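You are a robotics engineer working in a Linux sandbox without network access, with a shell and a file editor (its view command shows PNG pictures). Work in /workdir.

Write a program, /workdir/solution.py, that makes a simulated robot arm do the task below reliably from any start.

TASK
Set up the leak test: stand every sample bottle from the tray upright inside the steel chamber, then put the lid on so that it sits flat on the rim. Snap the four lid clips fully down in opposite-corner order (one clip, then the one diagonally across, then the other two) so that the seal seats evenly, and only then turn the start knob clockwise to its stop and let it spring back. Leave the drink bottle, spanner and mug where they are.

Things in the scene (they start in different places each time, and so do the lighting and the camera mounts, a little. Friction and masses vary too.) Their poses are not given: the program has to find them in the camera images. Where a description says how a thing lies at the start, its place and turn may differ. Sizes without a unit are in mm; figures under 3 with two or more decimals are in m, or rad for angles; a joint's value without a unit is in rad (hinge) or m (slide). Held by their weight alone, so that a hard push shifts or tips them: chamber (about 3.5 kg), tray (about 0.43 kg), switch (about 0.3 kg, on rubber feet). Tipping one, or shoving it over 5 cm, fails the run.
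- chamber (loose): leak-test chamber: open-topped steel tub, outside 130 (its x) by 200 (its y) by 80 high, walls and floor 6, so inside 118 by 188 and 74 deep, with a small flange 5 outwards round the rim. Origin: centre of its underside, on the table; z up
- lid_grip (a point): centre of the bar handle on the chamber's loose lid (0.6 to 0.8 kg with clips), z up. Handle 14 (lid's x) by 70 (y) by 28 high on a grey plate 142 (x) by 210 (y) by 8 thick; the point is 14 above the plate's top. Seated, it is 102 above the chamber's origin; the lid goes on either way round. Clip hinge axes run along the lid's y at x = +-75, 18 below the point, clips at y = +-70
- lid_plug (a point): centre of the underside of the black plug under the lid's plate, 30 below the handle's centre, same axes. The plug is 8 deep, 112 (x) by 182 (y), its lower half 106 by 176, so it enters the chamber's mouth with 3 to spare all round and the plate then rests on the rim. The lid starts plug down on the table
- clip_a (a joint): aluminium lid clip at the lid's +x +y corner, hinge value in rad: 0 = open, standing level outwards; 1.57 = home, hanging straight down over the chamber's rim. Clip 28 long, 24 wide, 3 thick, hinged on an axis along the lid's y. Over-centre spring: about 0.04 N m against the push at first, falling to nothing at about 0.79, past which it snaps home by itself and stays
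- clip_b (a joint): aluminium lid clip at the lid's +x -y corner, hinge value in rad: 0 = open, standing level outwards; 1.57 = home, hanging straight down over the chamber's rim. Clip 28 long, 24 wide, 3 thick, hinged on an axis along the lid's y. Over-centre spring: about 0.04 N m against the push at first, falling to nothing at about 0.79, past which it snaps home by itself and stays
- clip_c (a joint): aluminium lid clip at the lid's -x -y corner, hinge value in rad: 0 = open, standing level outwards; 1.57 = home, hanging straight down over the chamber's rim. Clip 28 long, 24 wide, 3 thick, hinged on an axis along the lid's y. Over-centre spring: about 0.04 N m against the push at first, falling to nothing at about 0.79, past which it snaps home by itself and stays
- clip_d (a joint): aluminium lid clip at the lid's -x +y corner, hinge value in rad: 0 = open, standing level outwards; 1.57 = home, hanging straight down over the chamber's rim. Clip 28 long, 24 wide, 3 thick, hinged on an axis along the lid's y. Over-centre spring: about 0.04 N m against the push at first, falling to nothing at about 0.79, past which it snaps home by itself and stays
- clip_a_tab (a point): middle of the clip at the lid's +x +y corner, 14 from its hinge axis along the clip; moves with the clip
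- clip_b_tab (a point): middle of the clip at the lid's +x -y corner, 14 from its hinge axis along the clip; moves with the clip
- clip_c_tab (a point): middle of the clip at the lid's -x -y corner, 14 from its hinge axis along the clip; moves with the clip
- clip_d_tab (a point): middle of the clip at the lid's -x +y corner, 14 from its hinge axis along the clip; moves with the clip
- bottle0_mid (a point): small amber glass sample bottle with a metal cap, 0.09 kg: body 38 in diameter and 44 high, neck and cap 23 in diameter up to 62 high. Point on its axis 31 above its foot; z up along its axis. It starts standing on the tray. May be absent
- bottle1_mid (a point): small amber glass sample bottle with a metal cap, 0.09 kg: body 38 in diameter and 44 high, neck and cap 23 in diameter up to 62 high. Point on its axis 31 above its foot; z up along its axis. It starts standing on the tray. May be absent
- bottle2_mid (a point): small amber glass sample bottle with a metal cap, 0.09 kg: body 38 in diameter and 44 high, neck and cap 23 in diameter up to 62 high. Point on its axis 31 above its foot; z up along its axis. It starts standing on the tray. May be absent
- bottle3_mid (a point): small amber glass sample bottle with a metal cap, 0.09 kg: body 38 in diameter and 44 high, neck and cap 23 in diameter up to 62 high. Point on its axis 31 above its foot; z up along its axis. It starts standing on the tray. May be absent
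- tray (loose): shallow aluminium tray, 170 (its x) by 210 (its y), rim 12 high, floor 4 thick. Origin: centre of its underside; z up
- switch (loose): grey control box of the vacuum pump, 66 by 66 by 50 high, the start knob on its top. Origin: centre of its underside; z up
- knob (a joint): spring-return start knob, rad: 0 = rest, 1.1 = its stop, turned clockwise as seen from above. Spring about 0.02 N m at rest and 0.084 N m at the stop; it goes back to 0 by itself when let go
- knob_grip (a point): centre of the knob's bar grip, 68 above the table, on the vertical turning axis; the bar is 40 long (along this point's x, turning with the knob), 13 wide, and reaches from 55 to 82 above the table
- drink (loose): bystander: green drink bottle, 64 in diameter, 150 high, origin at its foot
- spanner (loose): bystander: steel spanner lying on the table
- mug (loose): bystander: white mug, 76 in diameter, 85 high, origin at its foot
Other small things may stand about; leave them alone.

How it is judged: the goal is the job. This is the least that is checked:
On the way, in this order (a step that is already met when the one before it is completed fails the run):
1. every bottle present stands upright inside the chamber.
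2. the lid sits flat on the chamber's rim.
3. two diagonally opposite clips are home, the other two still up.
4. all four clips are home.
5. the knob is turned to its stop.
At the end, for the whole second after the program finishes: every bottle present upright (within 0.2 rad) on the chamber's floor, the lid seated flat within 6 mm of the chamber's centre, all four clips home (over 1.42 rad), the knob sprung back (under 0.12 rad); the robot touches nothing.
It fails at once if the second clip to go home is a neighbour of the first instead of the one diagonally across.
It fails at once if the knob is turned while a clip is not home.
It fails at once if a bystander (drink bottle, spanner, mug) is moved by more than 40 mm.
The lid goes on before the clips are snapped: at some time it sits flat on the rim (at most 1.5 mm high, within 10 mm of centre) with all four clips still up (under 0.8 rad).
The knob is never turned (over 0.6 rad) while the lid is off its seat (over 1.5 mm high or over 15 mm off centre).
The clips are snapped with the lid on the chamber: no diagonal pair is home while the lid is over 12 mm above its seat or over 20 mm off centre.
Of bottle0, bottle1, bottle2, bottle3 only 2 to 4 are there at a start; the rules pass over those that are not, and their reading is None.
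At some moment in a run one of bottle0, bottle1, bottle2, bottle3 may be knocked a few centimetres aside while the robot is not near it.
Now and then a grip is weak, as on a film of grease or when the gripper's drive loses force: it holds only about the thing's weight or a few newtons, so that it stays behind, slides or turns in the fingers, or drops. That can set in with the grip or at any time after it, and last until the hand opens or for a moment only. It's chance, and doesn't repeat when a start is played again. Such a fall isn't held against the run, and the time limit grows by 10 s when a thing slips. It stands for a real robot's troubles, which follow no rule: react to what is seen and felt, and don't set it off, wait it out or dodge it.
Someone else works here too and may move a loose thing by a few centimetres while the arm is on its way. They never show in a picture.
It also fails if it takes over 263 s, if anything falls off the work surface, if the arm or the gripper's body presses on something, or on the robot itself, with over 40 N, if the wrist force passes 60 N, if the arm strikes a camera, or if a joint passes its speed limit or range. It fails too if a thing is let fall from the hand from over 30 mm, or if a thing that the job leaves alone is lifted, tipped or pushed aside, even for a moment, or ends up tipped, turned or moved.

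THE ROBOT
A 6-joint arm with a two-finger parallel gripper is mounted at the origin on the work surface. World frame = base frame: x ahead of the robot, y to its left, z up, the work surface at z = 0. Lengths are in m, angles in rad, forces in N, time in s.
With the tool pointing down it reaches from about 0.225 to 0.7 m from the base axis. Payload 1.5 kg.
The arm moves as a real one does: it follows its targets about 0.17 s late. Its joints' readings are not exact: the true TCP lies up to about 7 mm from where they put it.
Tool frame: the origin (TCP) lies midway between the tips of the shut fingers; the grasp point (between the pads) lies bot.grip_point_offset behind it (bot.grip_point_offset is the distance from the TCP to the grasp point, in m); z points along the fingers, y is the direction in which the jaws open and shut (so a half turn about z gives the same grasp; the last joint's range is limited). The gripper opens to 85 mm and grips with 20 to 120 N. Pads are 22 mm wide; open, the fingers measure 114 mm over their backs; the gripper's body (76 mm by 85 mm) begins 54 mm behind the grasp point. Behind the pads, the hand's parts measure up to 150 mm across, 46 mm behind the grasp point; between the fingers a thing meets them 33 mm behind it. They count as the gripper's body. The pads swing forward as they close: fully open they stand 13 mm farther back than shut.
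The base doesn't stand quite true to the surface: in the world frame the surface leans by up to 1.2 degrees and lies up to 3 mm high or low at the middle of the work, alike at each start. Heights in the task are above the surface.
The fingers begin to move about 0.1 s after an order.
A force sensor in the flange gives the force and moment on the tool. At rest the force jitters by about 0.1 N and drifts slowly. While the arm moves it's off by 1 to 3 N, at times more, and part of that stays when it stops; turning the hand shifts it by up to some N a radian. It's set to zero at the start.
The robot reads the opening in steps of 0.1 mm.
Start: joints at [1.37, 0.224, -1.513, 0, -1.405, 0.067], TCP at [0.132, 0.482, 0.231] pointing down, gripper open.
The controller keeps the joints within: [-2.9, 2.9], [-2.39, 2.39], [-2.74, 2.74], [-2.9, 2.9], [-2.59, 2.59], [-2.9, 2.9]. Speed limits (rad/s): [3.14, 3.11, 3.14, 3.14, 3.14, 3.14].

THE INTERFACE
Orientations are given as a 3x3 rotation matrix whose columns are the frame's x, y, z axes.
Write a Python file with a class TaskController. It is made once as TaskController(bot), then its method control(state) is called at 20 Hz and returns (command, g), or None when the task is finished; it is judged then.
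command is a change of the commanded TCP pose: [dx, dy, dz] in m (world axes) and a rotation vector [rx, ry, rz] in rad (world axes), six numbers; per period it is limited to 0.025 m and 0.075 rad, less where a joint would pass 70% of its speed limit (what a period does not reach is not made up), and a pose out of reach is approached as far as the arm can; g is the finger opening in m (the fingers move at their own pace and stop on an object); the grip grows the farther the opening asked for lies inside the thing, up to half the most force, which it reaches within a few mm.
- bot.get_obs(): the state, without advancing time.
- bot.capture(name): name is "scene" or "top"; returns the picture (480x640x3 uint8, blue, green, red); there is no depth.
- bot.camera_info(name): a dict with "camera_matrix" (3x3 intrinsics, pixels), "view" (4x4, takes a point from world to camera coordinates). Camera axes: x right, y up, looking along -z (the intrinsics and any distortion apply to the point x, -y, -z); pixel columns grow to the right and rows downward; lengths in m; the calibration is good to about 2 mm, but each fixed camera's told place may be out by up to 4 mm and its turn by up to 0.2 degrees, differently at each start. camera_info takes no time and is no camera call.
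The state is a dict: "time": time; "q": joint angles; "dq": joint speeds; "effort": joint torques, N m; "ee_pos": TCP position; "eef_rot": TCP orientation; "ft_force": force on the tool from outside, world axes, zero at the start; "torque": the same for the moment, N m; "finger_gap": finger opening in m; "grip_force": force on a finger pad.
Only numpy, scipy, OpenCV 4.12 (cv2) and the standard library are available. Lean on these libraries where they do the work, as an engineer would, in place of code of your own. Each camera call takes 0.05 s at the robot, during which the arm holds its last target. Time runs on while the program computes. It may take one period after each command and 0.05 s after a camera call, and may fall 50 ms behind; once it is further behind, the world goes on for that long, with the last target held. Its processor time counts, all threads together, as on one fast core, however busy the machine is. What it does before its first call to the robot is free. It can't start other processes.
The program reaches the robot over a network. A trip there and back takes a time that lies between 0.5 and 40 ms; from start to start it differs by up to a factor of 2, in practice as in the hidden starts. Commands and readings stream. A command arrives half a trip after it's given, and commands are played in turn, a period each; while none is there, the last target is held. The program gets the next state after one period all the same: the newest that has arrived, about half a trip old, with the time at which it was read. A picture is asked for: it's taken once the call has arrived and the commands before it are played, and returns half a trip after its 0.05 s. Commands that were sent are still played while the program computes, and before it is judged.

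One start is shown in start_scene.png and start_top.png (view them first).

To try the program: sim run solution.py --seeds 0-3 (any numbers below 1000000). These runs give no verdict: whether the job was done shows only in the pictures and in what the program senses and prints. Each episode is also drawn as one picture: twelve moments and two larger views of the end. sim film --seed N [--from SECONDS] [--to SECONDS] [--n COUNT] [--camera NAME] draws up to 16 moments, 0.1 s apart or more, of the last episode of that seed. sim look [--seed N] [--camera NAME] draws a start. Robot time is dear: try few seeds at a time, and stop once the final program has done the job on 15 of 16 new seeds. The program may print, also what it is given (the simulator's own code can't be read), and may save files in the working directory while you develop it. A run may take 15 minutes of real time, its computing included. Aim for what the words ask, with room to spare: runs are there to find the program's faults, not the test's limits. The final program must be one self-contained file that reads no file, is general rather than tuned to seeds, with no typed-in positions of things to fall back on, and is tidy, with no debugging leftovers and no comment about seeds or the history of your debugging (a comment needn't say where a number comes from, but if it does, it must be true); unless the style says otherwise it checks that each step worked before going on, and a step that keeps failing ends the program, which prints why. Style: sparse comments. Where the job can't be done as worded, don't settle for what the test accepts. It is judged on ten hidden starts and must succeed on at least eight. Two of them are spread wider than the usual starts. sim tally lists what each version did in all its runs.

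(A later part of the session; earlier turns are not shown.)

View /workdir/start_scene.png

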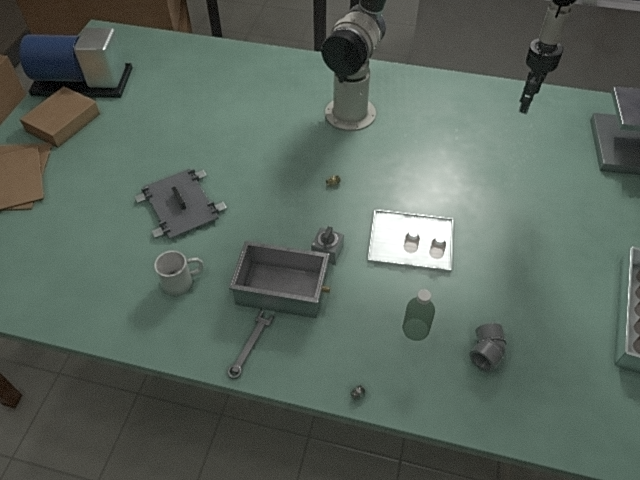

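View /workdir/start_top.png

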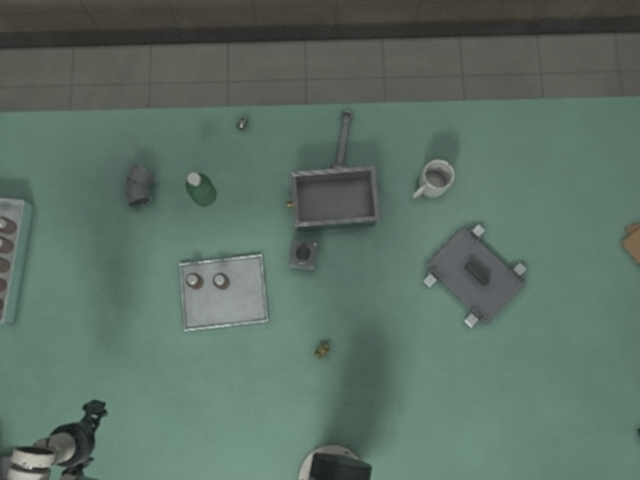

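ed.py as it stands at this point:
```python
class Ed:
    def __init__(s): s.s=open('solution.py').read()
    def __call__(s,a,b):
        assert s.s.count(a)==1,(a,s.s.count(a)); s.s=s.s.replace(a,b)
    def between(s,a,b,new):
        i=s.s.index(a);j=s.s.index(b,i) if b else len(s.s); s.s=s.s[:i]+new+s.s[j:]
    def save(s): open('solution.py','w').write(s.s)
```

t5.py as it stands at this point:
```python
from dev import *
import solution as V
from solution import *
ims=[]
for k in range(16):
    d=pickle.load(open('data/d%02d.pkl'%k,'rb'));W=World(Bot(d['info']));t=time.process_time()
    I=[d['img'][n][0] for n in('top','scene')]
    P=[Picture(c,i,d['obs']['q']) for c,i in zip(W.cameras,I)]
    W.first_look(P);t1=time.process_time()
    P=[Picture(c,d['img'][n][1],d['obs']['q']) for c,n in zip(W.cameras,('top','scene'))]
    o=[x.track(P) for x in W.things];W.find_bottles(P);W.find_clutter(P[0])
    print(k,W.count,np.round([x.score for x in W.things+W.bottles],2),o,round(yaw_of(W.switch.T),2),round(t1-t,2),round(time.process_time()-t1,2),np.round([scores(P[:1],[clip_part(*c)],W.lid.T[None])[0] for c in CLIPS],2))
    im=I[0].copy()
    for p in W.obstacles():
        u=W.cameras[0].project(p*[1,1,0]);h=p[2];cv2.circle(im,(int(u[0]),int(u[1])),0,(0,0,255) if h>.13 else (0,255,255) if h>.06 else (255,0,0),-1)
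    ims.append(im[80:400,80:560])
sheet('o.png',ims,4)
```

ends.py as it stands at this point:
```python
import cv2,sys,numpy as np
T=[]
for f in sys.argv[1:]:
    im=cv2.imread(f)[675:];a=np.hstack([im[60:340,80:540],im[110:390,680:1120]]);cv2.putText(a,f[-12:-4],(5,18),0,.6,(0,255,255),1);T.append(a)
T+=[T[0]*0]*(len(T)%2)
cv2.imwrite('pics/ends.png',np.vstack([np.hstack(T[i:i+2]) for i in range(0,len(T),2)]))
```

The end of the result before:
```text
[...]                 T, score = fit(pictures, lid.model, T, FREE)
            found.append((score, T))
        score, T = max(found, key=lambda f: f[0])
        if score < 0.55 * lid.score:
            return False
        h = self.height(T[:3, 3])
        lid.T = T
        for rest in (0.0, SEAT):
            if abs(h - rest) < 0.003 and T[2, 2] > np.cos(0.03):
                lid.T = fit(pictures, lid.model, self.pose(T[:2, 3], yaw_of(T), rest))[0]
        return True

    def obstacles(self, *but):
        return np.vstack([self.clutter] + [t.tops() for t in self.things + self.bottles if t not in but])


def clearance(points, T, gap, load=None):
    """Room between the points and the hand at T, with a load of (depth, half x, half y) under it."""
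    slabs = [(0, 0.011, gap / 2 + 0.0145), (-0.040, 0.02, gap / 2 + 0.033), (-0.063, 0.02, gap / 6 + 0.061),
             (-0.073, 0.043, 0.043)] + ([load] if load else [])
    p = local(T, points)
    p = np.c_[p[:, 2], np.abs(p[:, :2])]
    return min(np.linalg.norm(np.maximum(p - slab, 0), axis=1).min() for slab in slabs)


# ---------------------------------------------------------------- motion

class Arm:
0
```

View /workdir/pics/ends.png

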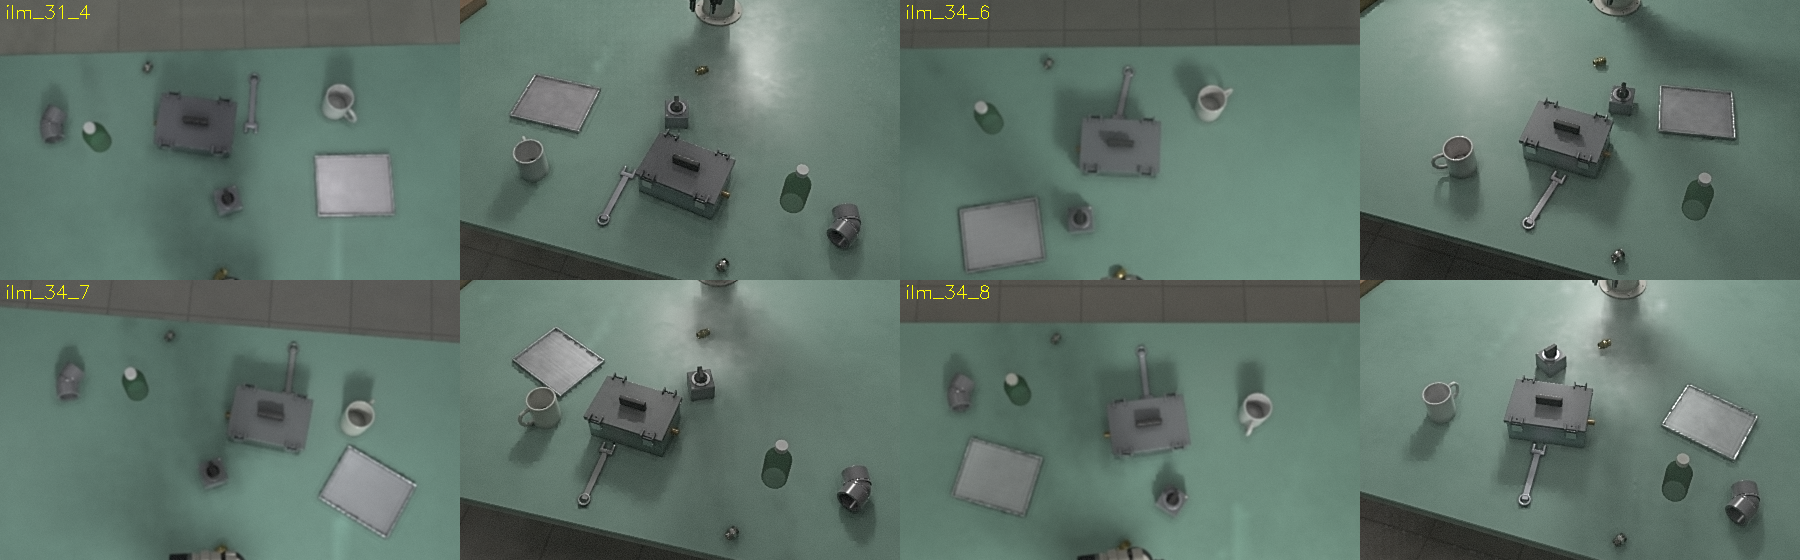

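```bash
cd /workdir; python3 - <<'E'
from ed import Ed
r=Ed()
r("""        if not self.count:
            self.brass = spots[~(np.abs(local(self.tray.T, spots)[:, :2]) < [0.1, 0.12]).all(1)]
        if len(self.brass):
            spots = spots[cKDTree(self.brass).query(spots)[0] > 0.008]
""","""        usual = self.over(self.tray, spots, 0.1, 0.12) | self.in_chamber(spots)
        if not self.count:
            self.brass = spots[~usual]
        if len(self.brass):
            spots = spots[usual | (cKDTree(self.brass).query(spots)[0] > 0.008)]
""")
r("return bool((np.abs(local(thing.T, p)[:2]) < [hx, hy]).all())","return (np.abs(local(thing.T, p)[..., :2]) < [hx, hy]).all(-1)")
r("""def wrap(angle, period=2 * np.pi):
    return (angle + period / 2) % period - period / 2""","""def wrap(angle):
    return (angle + np.pi) % (2 * np.pi) - np.pi""")
r("        self.light = light / np.median(light[::8, ::8])\n        self.layers = cv2.merge([self.light / 0.12,","        light /= np.median(light[::8, ::8])\n        self.layers = cv2.merge([light / 0.12,")
r("""        self.clutter = self.brass = np.zeros((0, 3))
""","""        self.clutter = np.zeros((0, 3))
        self.brass = np.zeros((0, 3))  # amber spots that were off the tray from the start
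""")
r.save()
E
python3 t5.py | cut -c1-5 | tr '\n' ' '; sim run solution.py --seeds 1000-1003 | tee f1.txt | grep -v -e "clip pushed" -e ": ok"
```

```text
0 4 [ 1 4 [ 2 4 [ 3 3 [ 4 3 [ 5 2 [ 6 4 [ 7 3 [ 8 4 [ 9 4 [ 10 3  11 2  12 4  13 2  14 4  15 4  seed 1000: ran (121.12 s, 2.74 s of it while the program computed)
  peaks (forces smoothed over 0.04 s; joint_speed as a share of its limit): {'wrist_N': 16.92, 'joint_speed': 0.49}; upsets: ['chamber was moved 30 mm at 9.2 s', 'bottle1 knocked at 54.6 s']
  printed:
       0.0 s  found 2 sample bottles
      11.0 s  the chamber has moved 30 mm
      21.7 s  calibrated, largest misfit 2.3 sigma
      70.8 s  the lid rests +0.2 mm from its seat
      77.1 s  lid handle -0.0 mm from its seated height
     116.3 s  knob turned 1.11 rad, torque jump 0.11 N m
     119.2 s  done
seed 1001: ran (138.9 s, 3.32 s of it while the program computed)
  peaks (forces smoothed over 0.04 s; joint_speed as a share of its limit): {'wrist_N': 16.11, 'joint_speed': 0.42}; upsets: ['chamber was moved 31 mm at 8.3 s', 'bottle2 knocked at 54.0 s']
  printed:
       0.0 s  found 3 sample bottles
       9.9 s  the chamber has moved 32 mm
      20.8 s  calibrated, largest misfit 1.9 sigma
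      87.2 s  the lid rests +0.0 mm from its seat
      93.8 s  lid handle +0.1 mm from its seated height
     133.9 s  knob turned 1.12 rad, torque jump 0.06 N m
     137.2 s  done
seed 1002: ran (120.52 s, 1.24 s of it while the program computed)
  peaks (forces smoothed over 0.04 s; joint_speed as a share of its limit): {'wrist_N': 18.48, 'joint_speed': 0.49}; upsets: ['bottle2 knocked at 54.9 s']
  printed:
       0.0 s  found 2 sample bottles
      19.6 s  calibrated, largest misfit 1.1 sigma
      70.8 s  the lid rests +0.2 mm from its seat
      77.0 s  lid handle +0.4 mm from its seated height
     115.6 s  knob turned 1.14 rad, torque jump 0.08 N m
     119.1 s  done
seed 1003: ran (124.89 s, 2.83 s of it while the program computed)
  peaks (forces smoothed over 0.04 s; joint_speed as a share of its limit): {'wrist_N': 16.32, 'joint_speed': 0.41}; upsets: ['chamber was moved 34 mm at 9.3 s', 'bottle2 knocked at 9.8 s']
  printed:
       0.0 s  found 2 sample bottles
      11.2 s  the chamber has moved 34 mm
      21.8 s  calibrated, largest misfit 1.6 sigma
      43.9 s  weak grip (4 N), gripping again
      74.9 s  the lid rests +0.0 mm from its seat
      81.2 s  lid handle +0.1 mm from its seated height
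     120.2 s  knob turned 1.12 rad, torque jump 0.10 N m
     123.2 s  done
seed 1000 drawn, picture: /workdir/pics/film_38_1000.png
seed 1001 drawn, picture: /workdir/pics/film_38_1001.png
seed 1002 drawn, picture: /workdir/pics/film_38_1002.png
seed 1003 drawn, picture: /workdir/pics/film_38_1003.png
4 run
```

```bash
cd /workdir; sim run solution.py --seeds 1004-1007 | tee f2.txt | grep -v -e "clip pushed" -e ": ok"; python3 ends.py pics/film_*_100[0-7].png
```

View /workdir/pics/ends.png

```text
seed 1004: ran (139.93 s, 2.66 s of it while the program computed)
  peaks (forces smoothed over 0.04 s; joint_speed as a share of its limit): {'wrist_N': 20.2, 'joint_speed': 0.4}; upsets: ['chamber was moved 32 mm at 8.8 s', 'bottle3 knocked at 9.1 s']
  printed:
       0.0 s  found 3 sample bottles
      10.4 s  the chamber has moved 32 mm
      16.9 s  calibration: a bottle seems to have moved
      24.9 s  calibrated, largest misfit 1.8 sigma
      89.6 s  the lid rests +0.1 mm from its seat
      95.9 s  lid handle +0.0 mm from its seated height
     134.8 s  knob turned 1.15 rad, torque jump 0.10 N m
     138.2 s  done
seed 1005: ran (150.99 s, 4.05 s of it while the program computed)
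  peaks (forces smoothed over 0.04 s; joint_speed as a share of its limit): {'wrist_N': 18.11, 'joint_speed': 0.42}
  printed:
       0.0 s  found 4 sample bottles
      19.0 s  calibrated, largest misfit 2.1 sigma
     100.0 s  the lid rests +0.1 mm from its seat
     106.3 s  lid handle +0.4 mm from its seated height
     145.9 s  knob turned 1.12 rad, torque jump 0.10 N m
     149.1 s  done
seed 1006: ran (167.72 s, 6.49 s of it while the program computed)
  peaks (forces smoothed over 0.04 s; joint_speed as a share of its limit): {'wrist_N': 24.31, 'joint_speed': 0.48}; upsets: ['chamber was moved 27 mm at 9.1 s', 'bottle1 knocked at 32.0 s']
  printed:
       0.0 s  found 4 sample bottles
      10.8 s  the chamber has moved 27 mm
      21.3 s  calibrated, largest misfit 2.5 sigma
      59.9 s  weak grip (6 N), gripping again
      99.8 s  seat the lid: it slipped out of the fingers
     118.3 s  the lid rests +0.3 mm from its seat
     124.6 s  lid handle -0.0 mm from its seated height
     163.2 s  knob turned 1.13 rad, torque jump 0.14 N m
     166.2 s  done
seed 1007: ran (162.04 s, 2.84 s of it while the program computed)
  peaks (forces smoothed over 0.04 s; joint_speed as a share of its limit): {'wrist_N': 27.31, 'joint_speed': 0.43}; upsets: ['chamber was moved 19 mm at 2.5 s', 'bottle0 knocked at 22.6 s']
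  printed:
       0.0 s  found 4 sample bottles
       9.5 s  the chamber has moved 18 mm
      20.2 s  calibrated, largest misfit 1.8 sigma
      26.7 s  load a bottle: a bottle seems to have moved
     112.2 s  the lid rests +0.1 mm from its seat
     118.8 s  lid handle +0.0 mm from its seated height
     157.5 s  knob turned 1.11 rad, torque jump 0.13 N m
     160.5 s  done
seed 1004 drawn, picture: /workdir/pics/film_42_1004.png
seed 1005 drawn, picture: /workdir/pics/film_42_1005.png
seed 1006 drawn, picture: /workdir/pics/film_42_1006.png
seed 1007 drawn, picture: /workdir/pics/film_42_1007.png
4 run
```

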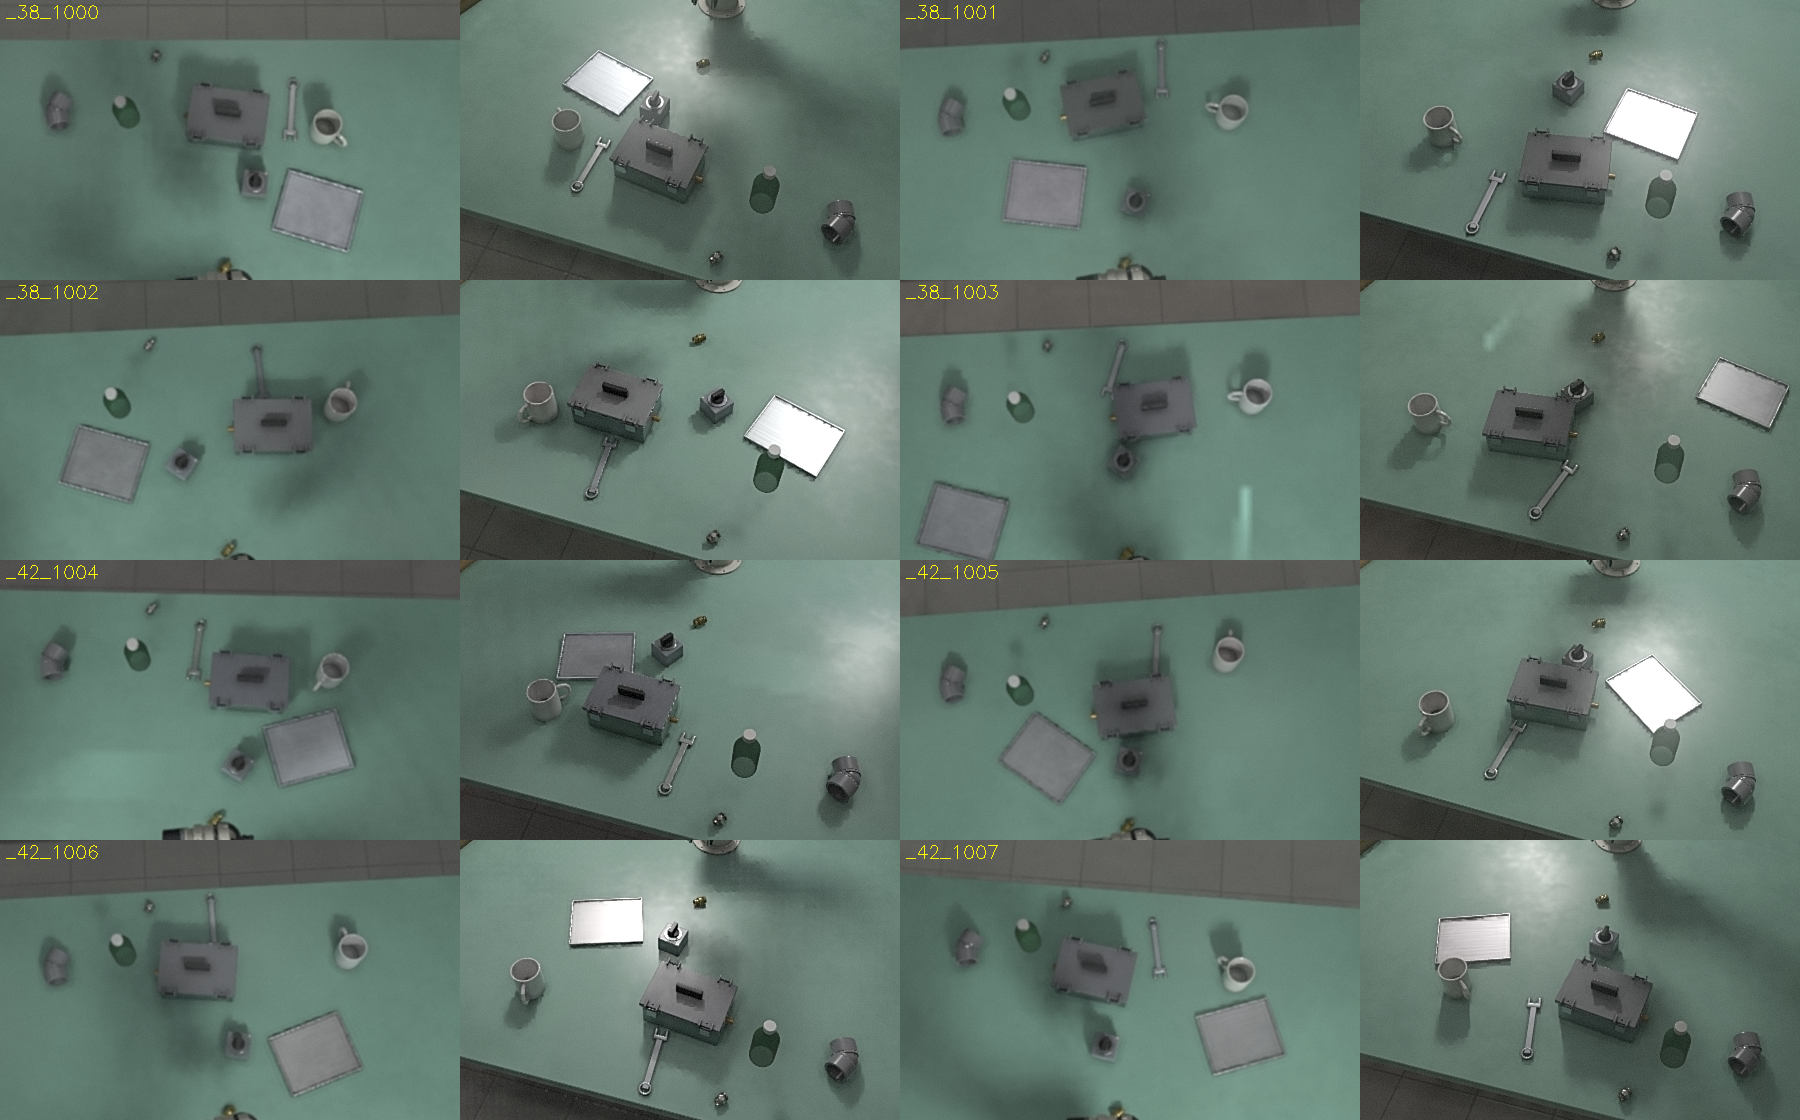

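```bash
cd /workdir; for s in 1008-1011 1012-1015; do sim run solution.py --seeds $s | tee -a f3.txt | grep -v -e "clip pushed" -e ": ok" -e drawn; done; python3 ends.py pics/film_*_100[89].png pics/film_*_101[0-5].png; cat f?.txt | grep "clip pushed" | awk '{print $7}' | sort -n | sed -n '1p;$p;$='; sim tally | tail -4
```

View /workdir/pics/ends.png

```text
seed 1008: ran (163.12 s, 3.81 s of it while the program computed)
  peaks (forces smoothed over 0.04 s; joint_speed as a share of its limit): {'wrist_N': 16.98, 'joint_speed': 0.42}; upsets: ['chamber was moved 19 mm at 9.2 s', 'bottle2 knocked at 17.0 s']
  printed:
       0.0 s  found 4 sample bottles
      10.9 s  the chamber has moved 19 mm
      17.8 s  calibration: a bottle seems to have moved
      25.8 s  calibrated, largest misfit 2.4 sigma
     112.6 s  the lid rests +0.0 mm from its seat
     119.1 s  lid handle -0.0 mm from its seated height
     158.2 s  knob turned 1.12 rad, torque jump 0.06 N m
     161.2 s  done
seed 1009: ran (116.12 s, 3.28 s of it while the program computed)
  peaks (forces smoothed over 0.04 s; joint_speed as a share of its limit): {'wrist_N': 18.77, 'joint_speed': 0.46}; upsets: ['chamber was moved 32 mm at 8.2 s', 'bottle2 knocked at 8.3 s']
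  printed:
       0.0 s  found 2 sample bottles
      10.0 s  the chamber has moved 31 mm
      21.2 s  calibrated, largest misfit 1.3 sigma
      69.0 s  the lid rests -0.2 mm from its seat
      75.2 s  lid handle -0.3 mm from its seated height
     111.4 s  knob turned 1.13 rad, torque jump 0.13 N m
     114.2 s  done
seed 1010: ran (136.09 s, 3.38 s of it while the program computed)
  peaks (forces smoothed over 0.04 s; joint_speed as a share of its limit): {'wrist_N': 17.89, 'joint_speed': 0.42}; upsets: ['bottle3 knocked at 30.3 s']
  printed:
       0.0 s  found 3 sample bottles
      18.9 s  calibrated, largest misfit 1.9 sigma
      84.8 s  the lid rests +0.1 mm from its seat
      91.0 s  lid handle +0.1 mm from its seated height
     131.1 s  knob turned 1.12 rad, torque jump 0.10 N m
     134.2 s  done
seed 1011: ran (138.77 s, 7.27 s of it while the program computed)
  peaks (forces smoothed over 0.04 s; joint_speed as a share of its limit): {'wrist_N': 15.76, 'joint_speed': 0.45}; upsets: ['bottle1 knocked at 8.2 s', 'chamber was moved 32 mm at 9.6 s']
  printed:
       0.0 s  found 2 sample bottles
      11.6 s  the chamber has moved 32 mm
      18.6 s  calibration: a bottle seems to have moved
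      27.4 s  calibrated, largest misfit 1.6 sigma
      70.9 s  seat the lid: it slipped out of the fingers
      90.6 s  the lid rests +0.0 mm from its seat
      96.9 s  lid handle -0.0 mm from its seated height
     134.5 s  knob turned 1.12 rad, torque jump 0.06 N m
     137.3 s  done
4 run
seed 1012: ran (119.87 s, 0.93 s of it while the program computed)
  peaks (forces smoothed over 0.04 s; joint_speed as a share of its limit): {'wrist_N': 19.35, 'joint_speed': 0.43}; upsets: ['bottle1 knocked at 27.7 s']
  printed:
       0.0 s  found 2 sample bottles
      20.0 s  calibrated, largest misfit 2.4 sigma
      70.2 s  the lid rests +0.1 mm from its seat
      76.6 s  lid handle -0.0 mm from its seated height
     115.4 s  knob turned 1.11 rad, torque jump 0.09 N m
     118.4 s  done
seed 1013: ran (160.67 s, 3.26 s of it while the program computed)
  peaks (forces smoothed over 0.04 s; joint_speed as a share of its limit): {'wrist_N': 15.98, 'joint_speed': 0.5}; upsets: ['chamber was moved 30 mm at 8.2 s', 'bottle1 knocked at 32.5 s']
  printed:
       0.0 s  found 4 sample bottles
      10.1 s  the chamber has moved 30 mm
      20.7 s  calibrated, largest misfit 1.9 sigma
      61.1 s  weak grip (2 N), gripping again
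     109.2 s  the lid rests +0.1 mm from its seat
     115.6 s  lid handle +0.1 mm from its seated height
     155.8 s  knob turned 1.11 rad, torque jump 0.10 N m
     159.0 s  done
seed 1014: ran (133.22 s, 2.21 s of it while the program computed)
  peaks (forces smoothed over 0.04 s; joint_speed as a share of its limit): {'wrist_N': 15.8, 'joint_speed': 0.43}; upsets: ['bottle2 knocked at 51.9 s']
  printed:
       0.0 s  found 3 sample bottles
      18.8 s  calibrated, largest misfit 2.0 sigma
      38.7 s  weak grip (2 N), gripping again
      84.0 s  the lid rests +0.1 mm from its seat
      90.2 s  lid handle +0.1 mm from its seated height
     128.7 s  knob turned 1.11 rad, torque jump 0.07 N m
     131.4 s  done
seed 1015: ran (138.41 s, 2.12 s of it while the program computed)
  peaks (forces smoothed over 0.04 s; joint_speed as a share of its limit): {'wrist_N': 17.66, 'joint_speed': 0.39}; upsets: ['chamber was moved 29 mm at 7.6 s', 'bottle3 knocked at 42.4 s']
  printed:
       0.0 s  found 3 sample bottles
       9.3 s  the chamber has moved 29 mm
      20.6 s  calibrated, largest misfit 1.6 sigma
      43.1 s  load a bottle: it slipped out of the fingers
      91.4 s  the lid rests -0.0 mm from its seat
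      97.6 s  lid handle +0.1 mm from its seated height
     134.3 s  knob turned 1.10 rad, torque jump 0.07 N m
     136.9 s  done
4 run
1.7
3.7
64
version 10, devrun.py: 1 runs, on seeds 11; peak wrist force 25 N, highest fall 0 mm, largest shift of a thing to be left alone 0 mm
version 11, devrun.py: 1 runs, on seeds 9; peak wrist force 23 N, highest fall 6 mm, largest shift of a thing to be left alone 0 mm
version 12, devrun.py: 4 runs, on seeds 4,6-8; peak wrist force 22 N, highest fall 0 mm, largest shift of a thing to be left alone 0 mm
version 13, solution.py as it stands: 16 runs, on seeds 1000-1015; peak wrist force 27 N, highest fall 0 mm, largest shift of a thing to be left alone 1 mm
```

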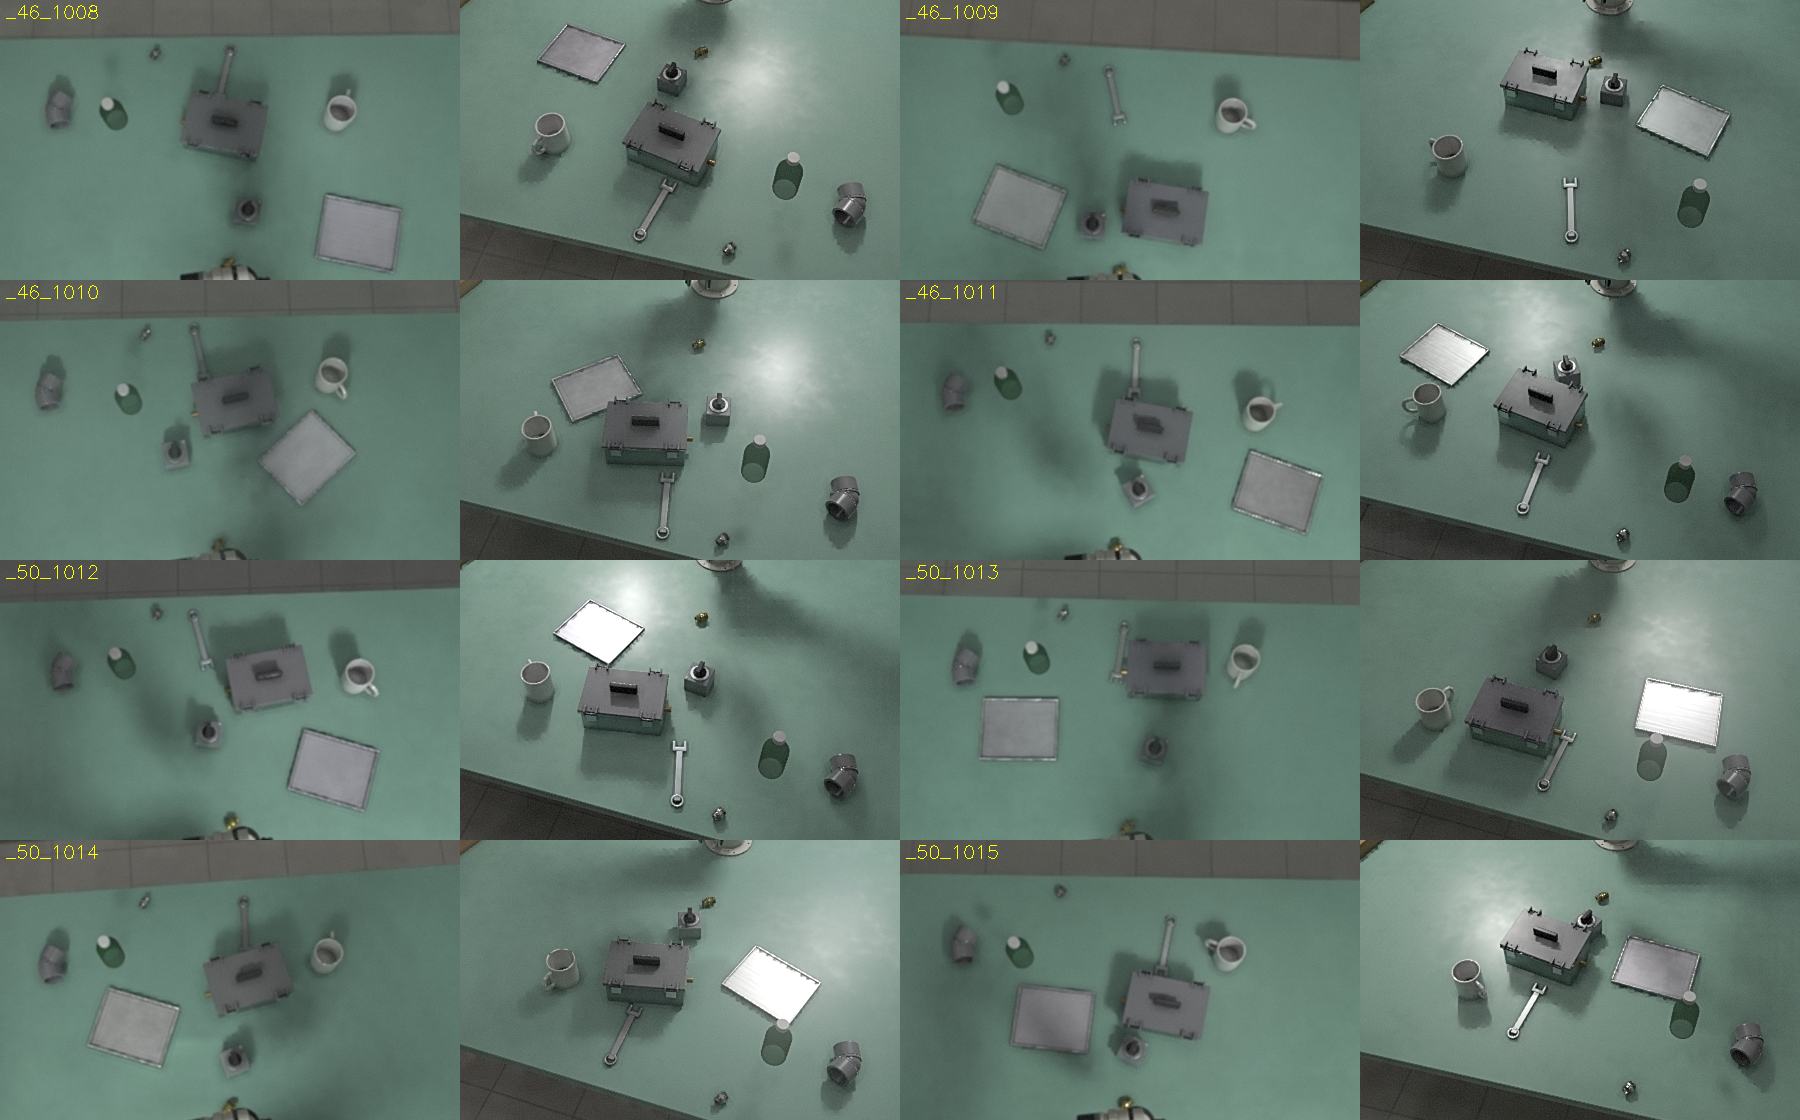

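```bash
cd /workdir; sim film --seed 1013 --from 0 --to 160 --n 4 --camera top; python3 -c "
import cv2,glob,os
f=max(glob.glob('pics/part_*1013*'),key=os.path.getmtime);print(f,cv2.imread(f).shape)"; sim tally
```

```text
picture: /workdir/pics/part_3_1013.png
pics/part_3_1013.png (900, 1200, 3)
versions 1-1: 16 runs
version 2, ex1.py: 1 runs, on seeds 0; peak wrist force 58 N, highest fall 0 mm, largest shift of a thing to be left alone 2 mm
version 3, ex1.py: 1 runs, on seeds 0; peak wrist force 16 N, highest fall 0 mm, largest shift of a thing to be left alone 0 mm
version 4, devrun.py: 1 runs, on seeds 0; peak wrist force 11 N, highest fall 0 mm, largest shift of a thing to be left alone 0 mm
version 5, devrun.py: 1 runs, on seeds 13; peak wrist force 23 N, highest fall 0 mm, largest shift of a thing to be left alone 0 mm
version 6, devrun.py: 3 runs, on seeds 1-3; peak wrist force 23 N, highest fall 0 mm, largest shift of a thing to be left alone 0 mm
version 7, devrun.py: 3 runs, on seeds 1,12,14; peak wrist force 20 N, highest fall 0 mm, largest shift of a thing to be left alone 0 mm
version 8, devrun.py: 1 runs, on seeds 5; peak wrist force 20 N, highest fall 0 mm, largest shift of a thing to be left alone 0 mm
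version 9, devrun.py: 1 runs, on seeds 9; peak wrist force 52 N, highest fall 8 mm, largest shift of a thing to be left alone 0 mm
version 10, devrun.py: 1 runs, on seeds 11; peak wrist force 25 N, highest fall 0 mm, largest shift of a thing to be left alone 0 mm
version 11, devrun.py: 1 runs, on seeds 9; peak wrist force 23 N, highest fall 6 mm, largest shift of a thing to be left alone 0 mm
version 12, devrun.py: 4 runs, on seeds 4,6-8; peak wrist force 22 N, highest fall 0 mm, largest shift of a thing to be left alone 0 mm
version 13, solution.py as it stands: 16 runs, on seeds 1000-1015; peak wrist force 27 N, highest fall 0 mm, largest shift of a thing to be left alone 1 mm
```

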